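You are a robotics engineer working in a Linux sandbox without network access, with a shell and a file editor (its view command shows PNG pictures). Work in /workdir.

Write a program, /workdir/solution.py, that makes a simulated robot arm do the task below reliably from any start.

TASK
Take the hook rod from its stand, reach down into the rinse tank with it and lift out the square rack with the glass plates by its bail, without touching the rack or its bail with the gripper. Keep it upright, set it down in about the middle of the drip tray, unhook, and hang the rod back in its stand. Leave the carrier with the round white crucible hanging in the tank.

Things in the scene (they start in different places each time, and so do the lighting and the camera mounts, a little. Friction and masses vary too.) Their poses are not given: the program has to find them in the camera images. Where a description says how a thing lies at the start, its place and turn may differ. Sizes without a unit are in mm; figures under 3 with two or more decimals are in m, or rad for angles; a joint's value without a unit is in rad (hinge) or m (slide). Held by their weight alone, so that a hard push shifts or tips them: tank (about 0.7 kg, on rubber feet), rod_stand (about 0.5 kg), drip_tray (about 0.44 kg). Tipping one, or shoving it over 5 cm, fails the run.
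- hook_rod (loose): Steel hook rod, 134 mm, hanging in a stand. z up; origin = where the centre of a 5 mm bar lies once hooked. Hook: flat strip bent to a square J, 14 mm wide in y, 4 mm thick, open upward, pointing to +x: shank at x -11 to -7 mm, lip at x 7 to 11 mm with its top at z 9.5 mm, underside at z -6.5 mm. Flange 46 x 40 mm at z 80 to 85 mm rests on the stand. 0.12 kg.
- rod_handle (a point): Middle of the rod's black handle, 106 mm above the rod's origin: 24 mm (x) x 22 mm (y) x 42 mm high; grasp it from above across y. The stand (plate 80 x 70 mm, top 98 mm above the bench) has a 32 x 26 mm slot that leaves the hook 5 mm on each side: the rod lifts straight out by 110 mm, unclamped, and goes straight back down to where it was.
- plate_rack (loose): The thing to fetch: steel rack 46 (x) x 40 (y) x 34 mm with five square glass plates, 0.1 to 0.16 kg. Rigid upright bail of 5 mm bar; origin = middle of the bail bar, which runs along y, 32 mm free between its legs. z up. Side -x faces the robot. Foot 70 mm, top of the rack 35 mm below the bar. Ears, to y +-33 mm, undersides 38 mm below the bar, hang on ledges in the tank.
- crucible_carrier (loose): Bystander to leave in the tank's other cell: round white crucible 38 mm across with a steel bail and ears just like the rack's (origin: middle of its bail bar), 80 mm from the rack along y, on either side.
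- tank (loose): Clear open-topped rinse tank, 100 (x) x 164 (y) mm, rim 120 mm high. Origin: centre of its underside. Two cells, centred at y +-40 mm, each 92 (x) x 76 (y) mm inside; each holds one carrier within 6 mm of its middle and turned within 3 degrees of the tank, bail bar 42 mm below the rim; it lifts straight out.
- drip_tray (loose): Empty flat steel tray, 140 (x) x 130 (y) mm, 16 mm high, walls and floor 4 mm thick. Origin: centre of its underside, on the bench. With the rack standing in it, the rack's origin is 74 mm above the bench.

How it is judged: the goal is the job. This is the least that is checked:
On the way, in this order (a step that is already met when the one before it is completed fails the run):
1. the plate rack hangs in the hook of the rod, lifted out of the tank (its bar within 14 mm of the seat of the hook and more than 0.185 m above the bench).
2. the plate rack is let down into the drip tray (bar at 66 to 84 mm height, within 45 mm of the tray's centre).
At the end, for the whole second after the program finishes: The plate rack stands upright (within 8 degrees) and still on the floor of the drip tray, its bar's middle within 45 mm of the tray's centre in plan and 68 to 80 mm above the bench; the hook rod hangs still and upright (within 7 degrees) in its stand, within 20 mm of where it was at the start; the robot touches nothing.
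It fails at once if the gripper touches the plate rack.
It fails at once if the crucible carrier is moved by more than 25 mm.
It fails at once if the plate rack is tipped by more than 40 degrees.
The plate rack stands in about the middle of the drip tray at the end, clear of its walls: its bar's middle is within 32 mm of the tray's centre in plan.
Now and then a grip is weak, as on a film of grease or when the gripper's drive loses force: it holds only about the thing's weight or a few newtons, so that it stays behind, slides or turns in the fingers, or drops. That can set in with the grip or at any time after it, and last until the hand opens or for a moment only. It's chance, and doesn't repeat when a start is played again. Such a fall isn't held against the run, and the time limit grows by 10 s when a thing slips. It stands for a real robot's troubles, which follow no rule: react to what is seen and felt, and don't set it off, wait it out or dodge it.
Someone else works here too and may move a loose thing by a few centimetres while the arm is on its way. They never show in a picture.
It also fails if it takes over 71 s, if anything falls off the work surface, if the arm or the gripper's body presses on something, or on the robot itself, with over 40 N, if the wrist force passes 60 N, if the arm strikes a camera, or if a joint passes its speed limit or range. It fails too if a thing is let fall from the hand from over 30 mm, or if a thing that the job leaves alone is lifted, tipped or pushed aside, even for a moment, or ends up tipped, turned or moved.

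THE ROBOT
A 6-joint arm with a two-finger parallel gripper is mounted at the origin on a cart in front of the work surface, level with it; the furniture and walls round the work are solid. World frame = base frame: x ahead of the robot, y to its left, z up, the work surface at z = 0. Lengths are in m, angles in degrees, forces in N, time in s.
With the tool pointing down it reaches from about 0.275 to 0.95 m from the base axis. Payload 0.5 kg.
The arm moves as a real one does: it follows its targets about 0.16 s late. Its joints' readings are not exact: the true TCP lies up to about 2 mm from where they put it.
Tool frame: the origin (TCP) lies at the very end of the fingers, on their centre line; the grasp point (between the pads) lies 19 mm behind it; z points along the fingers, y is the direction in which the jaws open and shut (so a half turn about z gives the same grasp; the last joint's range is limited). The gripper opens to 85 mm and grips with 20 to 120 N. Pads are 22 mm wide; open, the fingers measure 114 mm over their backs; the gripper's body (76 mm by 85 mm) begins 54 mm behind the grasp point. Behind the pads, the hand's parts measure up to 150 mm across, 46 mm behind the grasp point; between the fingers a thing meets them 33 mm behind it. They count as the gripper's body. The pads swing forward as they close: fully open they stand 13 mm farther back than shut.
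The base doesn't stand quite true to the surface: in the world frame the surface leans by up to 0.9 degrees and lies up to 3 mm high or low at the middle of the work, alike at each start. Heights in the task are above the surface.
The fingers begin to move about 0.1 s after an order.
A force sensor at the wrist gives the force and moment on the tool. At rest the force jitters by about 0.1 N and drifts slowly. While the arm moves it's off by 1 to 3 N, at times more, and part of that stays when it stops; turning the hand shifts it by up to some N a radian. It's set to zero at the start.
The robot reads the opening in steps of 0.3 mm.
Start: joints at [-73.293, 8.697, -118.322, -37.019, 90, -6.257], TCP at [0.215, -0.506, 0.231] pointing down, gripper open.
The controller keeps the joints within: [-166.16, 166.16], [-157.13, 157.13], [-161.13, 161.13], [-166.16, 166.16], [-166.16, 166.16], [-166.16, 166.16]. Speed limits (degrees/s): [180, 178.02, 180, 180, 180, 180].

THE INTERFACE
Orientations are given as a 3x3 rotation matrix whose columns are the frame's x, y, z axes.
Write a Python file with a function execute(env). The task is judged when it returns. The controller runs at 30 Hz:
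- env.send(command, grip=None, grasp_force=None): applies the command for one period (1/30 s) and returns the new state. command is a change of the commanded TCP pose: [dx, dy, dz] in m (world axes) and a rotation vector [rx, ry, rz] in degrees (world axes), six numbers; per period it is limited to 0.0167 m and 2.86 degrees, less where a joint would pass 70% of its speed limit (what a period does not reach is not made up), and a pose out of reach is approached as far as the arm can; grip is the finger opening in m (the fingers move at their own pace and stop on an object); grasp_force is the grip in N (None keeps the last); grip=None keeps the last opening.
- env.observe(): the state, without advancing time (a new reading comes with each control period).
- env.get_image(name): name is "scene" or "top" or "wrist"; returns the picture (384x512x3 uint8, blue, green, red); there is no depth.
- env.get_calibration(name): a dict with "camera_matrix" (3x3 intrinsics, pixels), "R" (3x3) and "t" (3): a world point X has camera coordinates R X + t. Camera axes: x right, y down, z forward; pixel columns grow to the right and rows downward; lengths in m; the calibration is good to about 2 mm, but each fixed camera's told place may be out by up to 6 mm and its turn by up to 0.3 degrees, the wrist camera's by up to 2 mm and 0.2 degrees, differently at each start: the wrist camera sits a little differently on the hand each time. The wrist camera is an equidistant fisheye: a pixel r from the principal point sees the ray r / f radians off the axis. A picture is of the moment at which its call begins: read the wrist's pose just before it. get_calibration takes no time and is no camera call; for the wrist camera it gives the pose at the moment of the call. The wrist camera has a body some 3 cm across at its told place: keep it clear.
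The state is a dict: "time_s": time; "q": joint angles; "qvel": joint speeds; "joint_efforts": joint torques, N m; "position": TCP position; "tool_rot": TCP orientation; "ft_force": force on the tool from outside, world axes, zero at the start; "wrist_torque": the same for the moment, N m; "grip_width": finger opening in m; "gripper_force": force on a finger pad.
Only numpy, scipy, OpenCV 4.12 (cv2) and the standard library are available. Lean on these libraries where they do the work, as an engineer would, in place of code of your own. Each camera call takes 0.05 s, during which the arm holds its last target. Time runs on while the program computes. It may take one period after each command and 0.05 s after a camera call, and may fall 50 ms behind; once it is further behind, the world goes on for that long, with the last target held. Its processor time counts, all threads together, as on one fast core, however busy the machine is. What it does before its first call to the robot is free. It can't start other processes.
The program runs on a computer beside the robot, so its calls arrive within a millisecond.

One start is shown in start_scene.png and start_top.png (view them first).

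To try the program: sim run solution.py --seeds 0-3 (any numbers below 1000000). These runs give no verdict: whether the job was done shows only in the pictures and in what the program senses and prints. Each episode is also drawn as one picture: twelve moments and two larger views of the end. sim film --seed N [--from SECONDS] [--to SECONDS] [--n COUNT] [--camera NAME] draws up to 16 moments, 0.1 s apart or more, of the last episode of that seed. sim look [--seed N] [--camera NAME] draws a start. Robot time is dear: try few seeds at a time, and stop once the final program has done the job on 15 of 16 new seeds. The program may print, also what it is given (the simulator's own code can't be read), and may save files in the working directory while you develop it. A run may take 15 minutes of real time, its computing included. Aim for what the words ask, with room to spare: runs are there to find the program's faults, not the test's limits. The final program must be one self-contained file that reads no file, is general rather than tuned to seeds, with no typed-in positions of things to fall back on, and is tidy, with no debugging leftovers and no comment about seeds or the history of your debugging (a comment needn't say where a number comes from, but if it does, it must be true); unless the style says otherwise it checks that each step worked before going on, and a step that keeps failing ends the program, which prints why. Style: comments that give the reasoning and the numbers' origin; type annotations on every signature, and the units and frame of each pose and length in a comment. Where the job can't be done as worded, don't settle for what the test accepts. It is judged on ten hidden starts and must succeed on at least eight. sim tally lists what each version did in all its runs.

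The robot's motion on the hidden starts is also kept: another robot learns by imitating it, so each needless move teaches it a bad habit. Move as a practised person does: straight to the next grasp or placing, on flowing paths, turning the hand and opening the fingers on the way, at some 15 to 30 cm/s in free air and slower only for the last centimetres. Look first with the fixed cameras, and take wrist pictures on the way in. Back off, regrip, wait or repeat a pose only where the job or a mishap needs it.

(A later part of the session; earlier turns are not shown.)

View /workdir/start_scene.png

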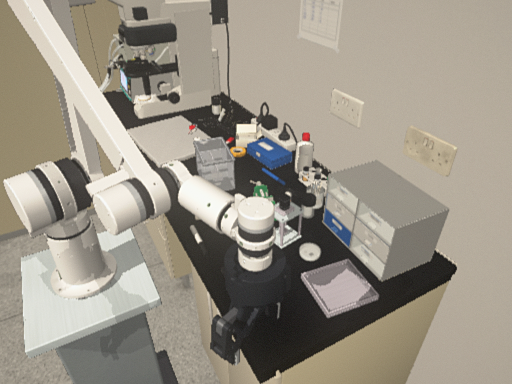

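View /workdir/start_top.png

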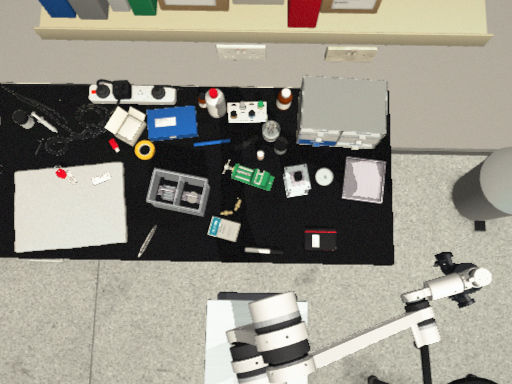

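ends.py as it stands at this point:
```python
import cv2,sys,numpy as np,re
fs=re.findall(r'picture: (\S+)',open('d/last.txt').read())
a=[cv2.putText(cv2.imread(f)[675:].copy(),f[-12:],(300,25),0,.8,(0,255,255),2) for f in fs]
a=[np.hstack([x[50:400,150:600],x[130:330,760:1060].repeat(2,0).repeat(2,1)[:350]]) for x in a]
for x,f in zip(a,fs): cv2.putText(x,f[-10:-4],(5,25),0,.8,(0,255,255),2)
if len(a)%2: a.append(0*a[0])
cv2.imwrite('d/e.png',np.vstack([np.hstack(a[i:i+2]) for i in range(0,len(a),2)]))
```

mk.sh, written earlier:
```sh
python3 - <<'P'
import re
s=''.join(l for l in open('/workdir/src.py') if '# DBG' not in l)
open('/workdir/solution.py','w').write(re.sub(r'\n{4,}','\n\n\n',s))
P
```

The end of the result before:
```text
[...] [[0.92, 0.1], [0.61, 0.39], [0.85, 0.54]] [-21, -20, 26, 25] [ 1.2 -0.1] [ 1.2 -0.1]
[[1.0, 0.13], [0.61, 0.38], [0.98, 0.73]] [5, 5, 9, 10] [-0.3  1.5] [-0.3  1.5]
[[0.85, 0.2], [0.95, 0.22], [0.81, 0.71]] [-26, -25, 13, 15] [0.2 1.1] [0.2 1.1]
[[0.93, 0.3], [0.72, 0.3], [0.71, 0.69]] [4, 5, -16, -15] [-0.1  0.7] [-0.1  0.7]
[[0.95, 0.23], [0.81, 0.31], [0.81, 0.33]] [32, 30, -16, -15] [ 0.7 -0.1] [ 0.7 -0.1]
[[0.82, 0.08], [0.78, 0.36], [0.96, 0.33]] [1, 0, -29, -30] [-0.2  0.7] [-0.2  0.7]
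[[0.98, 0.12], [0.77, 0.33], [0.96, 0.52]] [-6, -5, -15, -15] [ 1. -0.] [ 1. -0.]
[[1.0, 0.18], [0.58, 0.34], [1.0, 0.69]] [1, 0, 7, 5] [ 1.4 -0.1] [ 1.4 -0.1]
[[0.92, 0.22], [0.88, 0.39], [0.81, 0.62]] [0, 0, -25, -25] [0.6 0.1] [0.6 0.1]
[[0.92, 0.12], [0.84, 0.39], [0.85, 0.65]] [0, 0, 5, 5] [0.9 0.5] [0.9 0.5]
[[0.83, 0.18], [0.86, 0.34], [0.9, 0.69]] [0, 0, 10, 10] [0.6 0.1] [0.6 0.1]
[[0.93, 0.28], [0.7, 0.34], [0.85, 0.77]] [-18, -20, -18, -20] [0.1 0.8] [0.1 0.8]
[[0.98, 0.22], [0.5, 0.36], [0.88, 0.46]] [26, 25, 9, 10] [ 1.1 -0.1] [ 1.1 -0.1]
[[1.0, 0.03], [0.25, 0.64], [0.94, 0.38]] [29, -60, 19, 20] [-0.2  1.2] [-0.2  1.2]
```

```bash
cd /workdir; sh mk.sh; awk 'length>110{print FNR": "length}' solution.py; sim run solution.py --seeds 307 | grep -vE 'drawn|printed'; sim run solution.py --seeds 400-407 > d/last.txt; grep -vE 'drawn|printed' d/last.txt; python3 ends.py
```

View /workdir/d/e.png

```text
seed 307: ran (21.6 s, 0.65 s of it while the program computed)
  peaks (forces smoothed over 0.04 s; joint_speed as a share of its limit): {'wrist_N': 5.18, 'joint_speed': 0.27}
    Done: the rack stands in the tray and the rod hangs in its stand.
1 run
seed 400: ran (20.38 s, 0.77 s of it while the program computed)
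  peaks (forces smoothed over 0.04 s; joint_speed as a share of its limit): {'wrist_N': 7.18, 'joint_speed': 0.35}
    Done: the rack stands in the tray and the rod hangs in its stand.
seed 401: ran (21.02 s, 0.66 s of it while the program computed)
  peaks (forces smoothed over 0.04 s; joint_speed as a share of its limit): {'wrist_N': 5.9, 'joint_speed': 0.26}; upsets: ['drip_tray was moved 19 mm at 3.4 s']
    Done: the rack stands in the tray and the rod hangs in its stand.
seed 402: ran (20.72 s, 0.68 s of it while the program computed)
  peaks (forces smoothed over 0.04 s; joint_speed as a share of its limit): {'wrist_N': 6.84, 'joint_speed': 0.28}; upsets: ['drip_tray was moved 20 mm at 1.8 s']
    Done: the rack stands in the tray and the rod hangs in its stand.
seed 403: ran (21.95 s, 0.68 s of it while the program computed)
  peaks (forces smoothed over 0.04 s; joint_speed as a share of its limit): {'wrist_N': 5.52, 'joint_speed': 0.27}; upsets: ['drip_tray was moved 28 mm at 13.4 s']
    Done: the rack stands in the tray and the rod hangs in its stand.
seed 404: ran (21.25 s, 0.62 s of it while the program computed)
  peaks (forces smoothed over 0.04 s; joint_speed as a share of its limit): {'wrist_N': 6.21, 'joint_speed': 0.2}; upsets: ['drip_tray was moved 27 mm at 3.5 s']
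    Done: the rack stands in the tray and the rod hangs in its stand.
seed 405: ran (21.47 s, 0.58 s of it while the program computed)
  peaks (forces smoothed over 0.04 s; joint_speed as a share of its limit): {'wrist_N': 6.92, 'joint_speed': 0.21}
    Done: the rack stands in the tray and the rod hangs in its stand.
seed 406: ran (21.07 s, 0.62 s of it while the program computed)
  peaks (forces smoothed over 0.04 s; joint_speed as a share of its limit): {'wrist_N': 7.43, 'joint_speed': 0.28}
    Done: the rack stands in the tray and the rod hangs in its stand.
seed 407: ran (21.44 s, 0.66 s of it while the program computed)
  peaks (forces smoothed over 0.04 s; joint_speed as a share of its limit): {'wrist_N': 7.76, 'joint_speed': 0.24}
    Done: the rack stands in the tray and the rod hangs in its stand.
8 run
```

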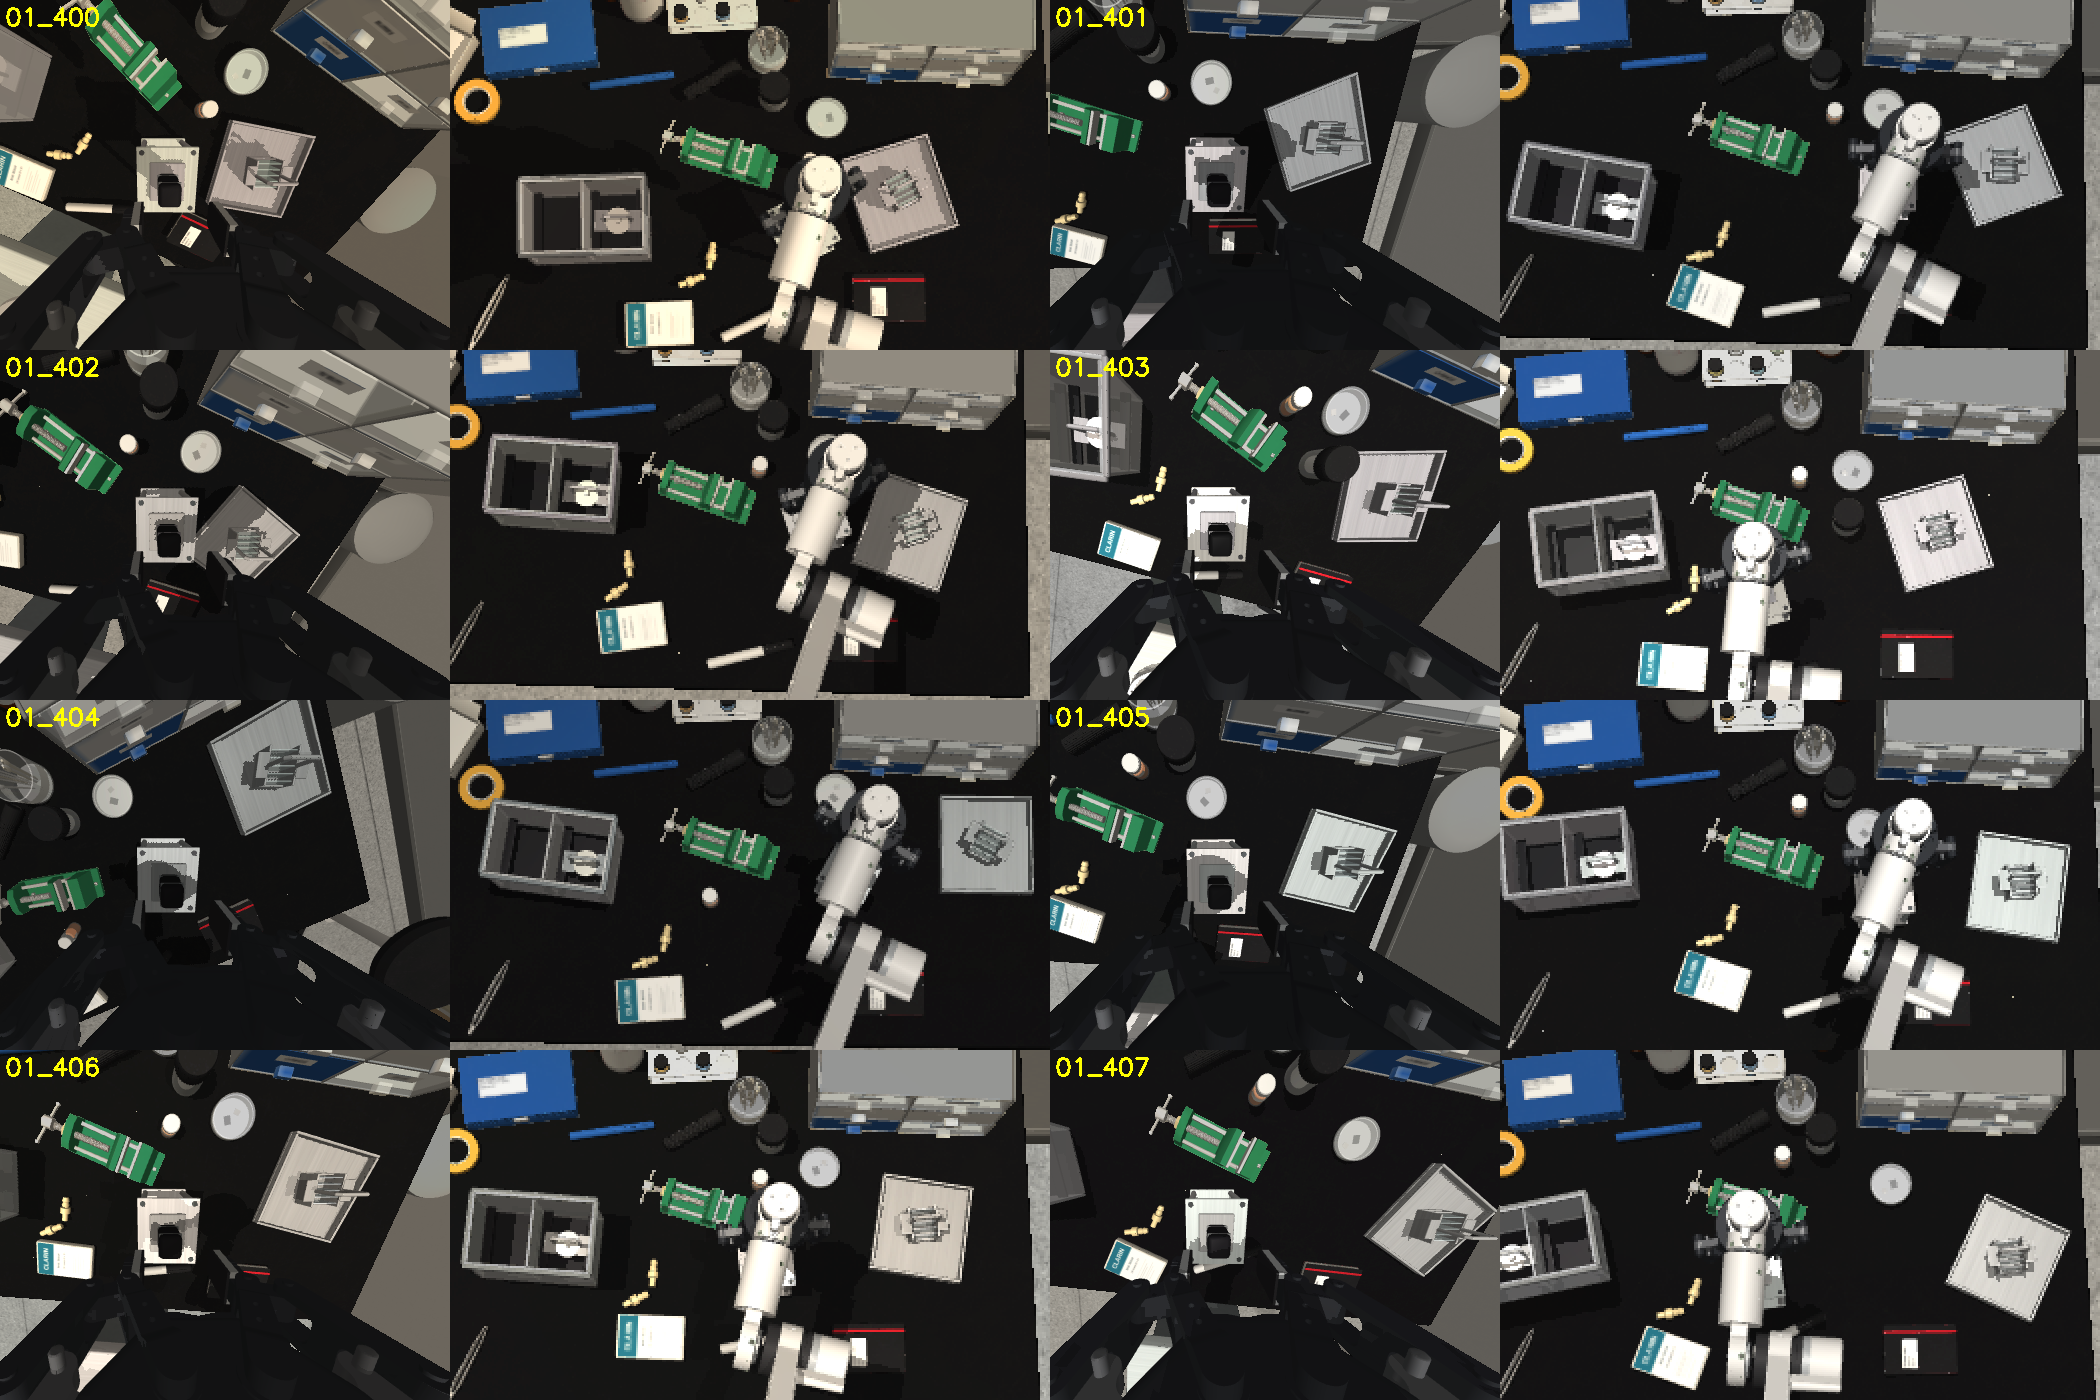

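```bash
cd /workdir; sim run solution.py --seeds 408-415 > d/last.txt; grep -vE 'drawn|printed' d/last.txt; python3 ends.py; sim tally | tail -3; grep -nE 'DBG|seed|open\(|pickle' solution.py; python3 - <<'E'
import ast
t=ast.parse(open('/workdir/solution.py').read())
print([f.name for f in ast.walk(t) if isinstance(f,ast.FunctionDef) and (f.returns is None or any(a.annotation is None and a.arg!='self' for a in f.args.args))], any(isinstance(n,ast.Lambda) for n in ast.walk(t)))
E
```

View /workdir/d/e.png

```text
seed 408: ran (20.34 s, 0.64 s of it while the program computed)
  peaks (forces smoothed over 0.04 s; joint_speed as a share of its limit): {'wrist_N': 5.3, 'joint_speed': 0.25}; upsets: ['drip_tray was moved 26 mm at 1.9 s']
    Done: the rack stands in the tray and the rod hangs in its stand.
seed 409: ran (21.13 s, 0.6 s of it while the program computed)
  peaks (forces smoothed over 0.04 s; joint_speed as a share of its limit): {'wrist_N': 6.36, 'joint_speed': 0.21}
    Done: the rack stands in the tray and the rod hangs in its stand.
seed 410: ran (20.92 s, 0.62 s of it while the program computed)
  peaks (forces smoothed over 0.04 s; joint_speed as a share of its limit): {'wrist_N': 6.56, 'joint_speed': 0.34}
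    Done: the rack stands in the tray and the rod hangs in its stand.
seed 411: ran (22.02 s, 0.64 s of it while the program computed)
  peaks (forces smoothed over 0.04 s; joint_speed as a share of its limit): {'wrist_N': 7.5, 'joint_speed': 0.23}; upsets: ['drip_tray was moved 29 mm at 13.6 s']
    Done: the rack stands in the tray and the rod hangs in its stand.
seed 412: ran (20.64 s, 0.59 s of it while the program computed)
  peaks (forces smoothed over 0.04 s; joint_speed as a share of its limit): {'wrist_N': 3.23, 'joint_speed': 0.21}
    Done: the rack stands in the tray and the rod hangs in its stand.
seed 413: ran (21.99 s, 0.59 s of it while the program computed)
  peaks (forces smoothed over 0.04 s; joint_speed as a share of its limit): {'wrist_N': 6.46, 'joint_speed': 0.26}; upsets: ['drip_tray was moved 29 mm at 13.3 s']
    Done: the rack stands in the tray and the rod hangs in its stand.
seed 414: ran (21.74 s, 0.62 s of it while the program computed)
  peaks (forces smoothed over 0.04 s; joint_speed as a share of its limit): {'wrist_N': 6.62, 'joint_speed': 0.25}
    Done: the rack stands in the tray and the rod hangs in its stand.
seed 415: ran (20.94 s, 0.61 s of it while the program computed)
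  peaks (forces smoothed over 0.04 s; joint_speed as a share of its limit): {'wrist_N': 4.1, 'joint_speed': 0.31}
    Done: the rack stands in the tray and the rod hangs in its stand.
8 run
version 17, solution.py: 10 runs, on seeds 203,206,300-307; peak wrist force 7 N, highest fall 2 mm, largest shift of a thing to be left alone 2 mm
version 18, dev.py: 1 runs, on seeds 307; peak wrist force 1 N, highest fall 0 mm, largest shift of a thing to be left alone 0 mm
version 19, solution.py as it stands: 17 runs, on seeds 307,400-415; peak wrist force 8 N, highest fall 2 mm, largest shift of a thing to be left alone 3 mm
[] False
```

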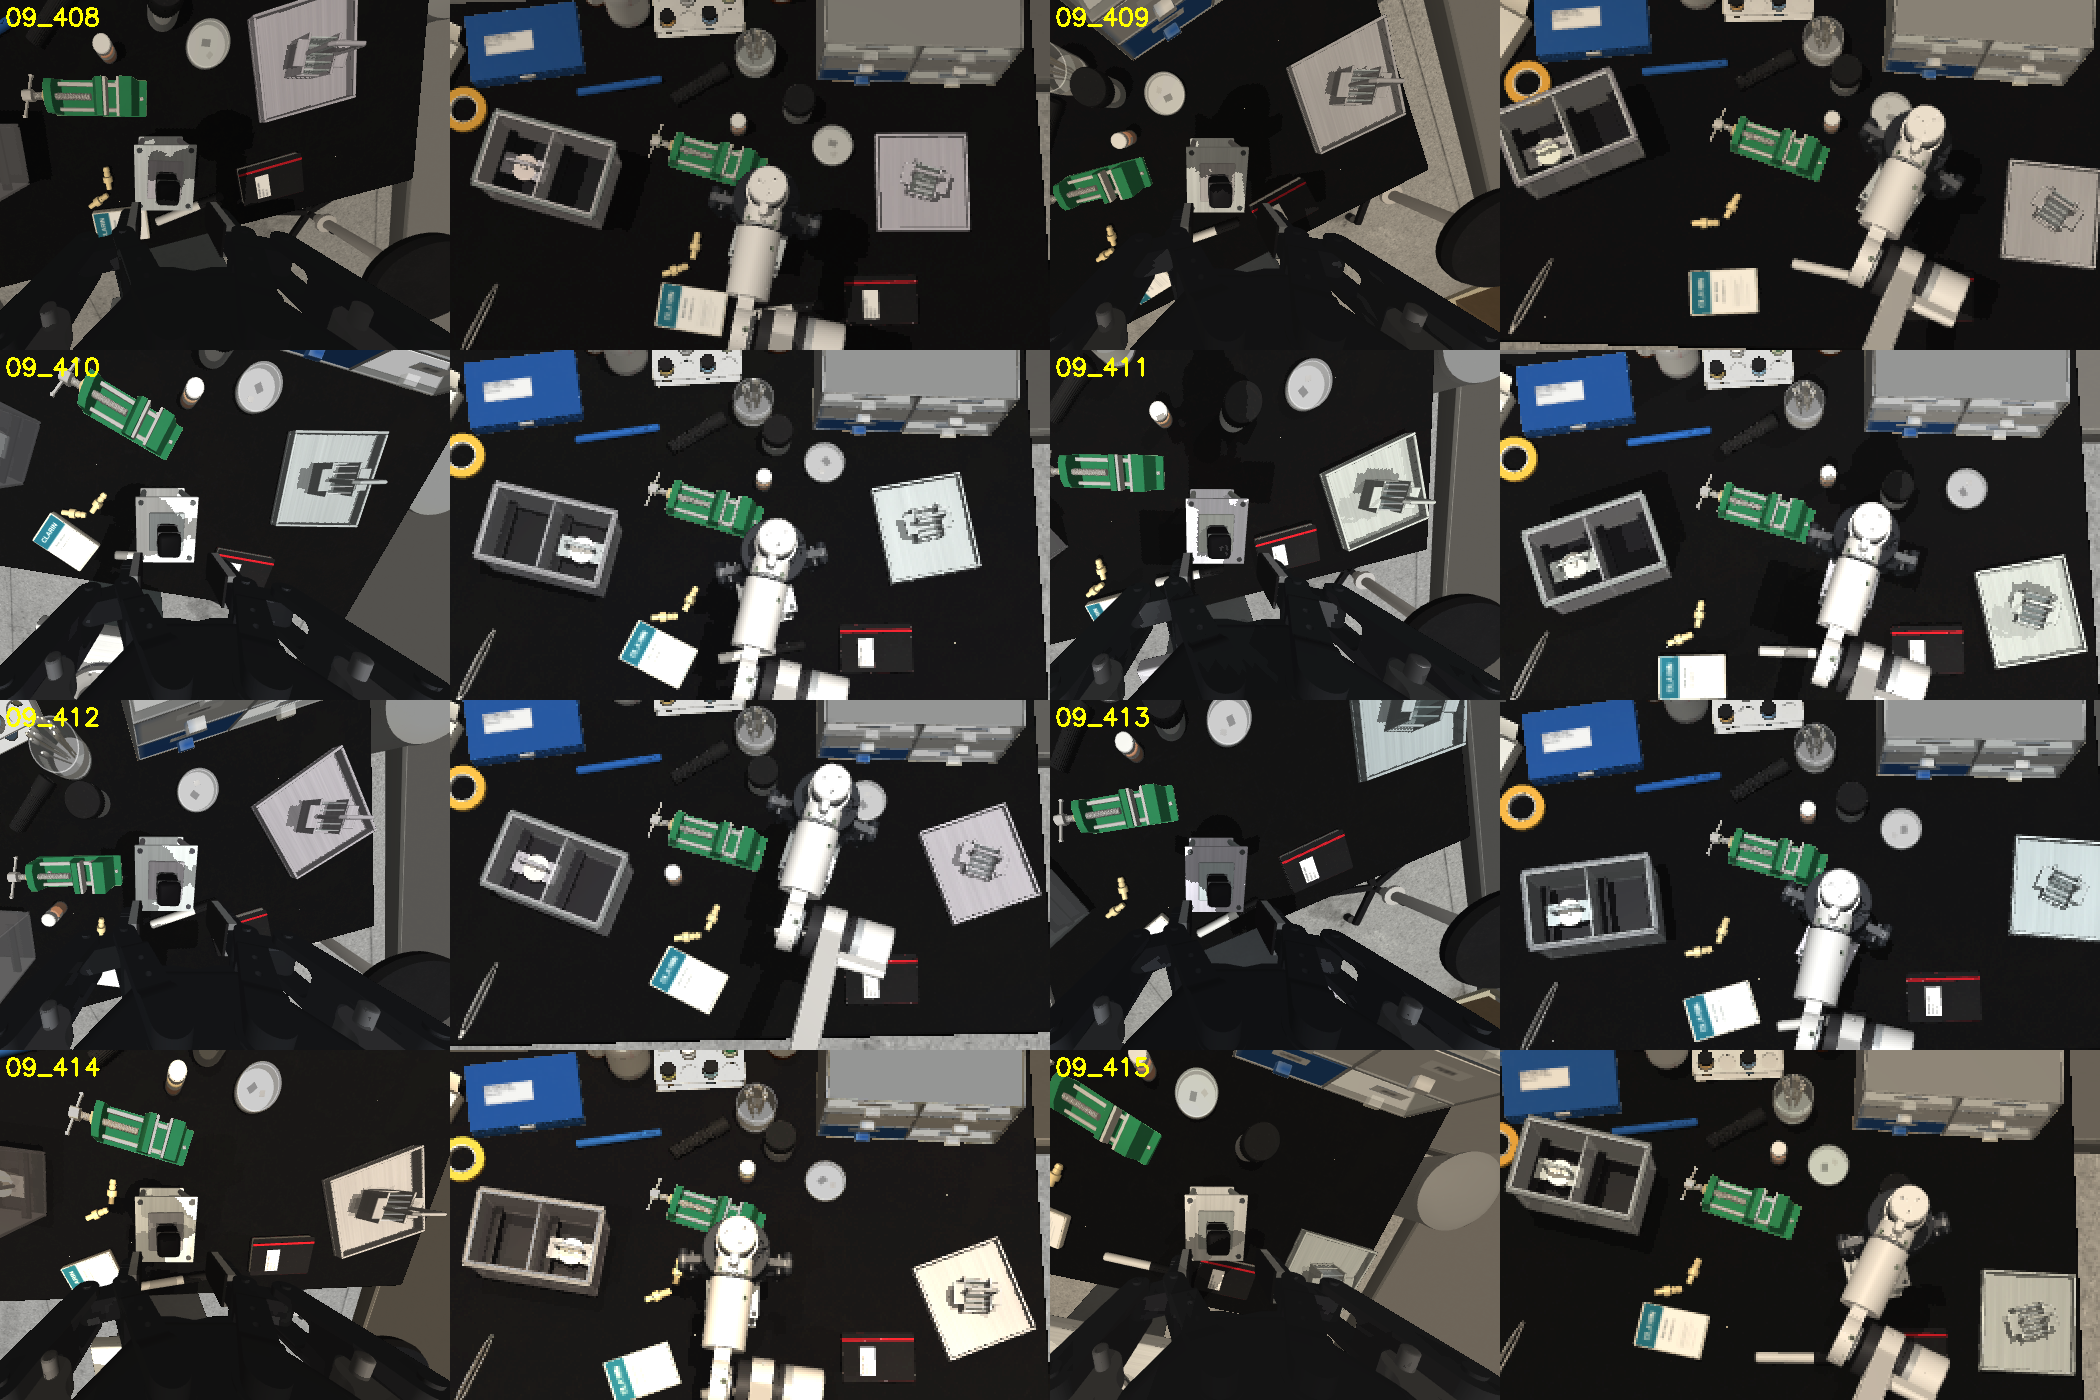

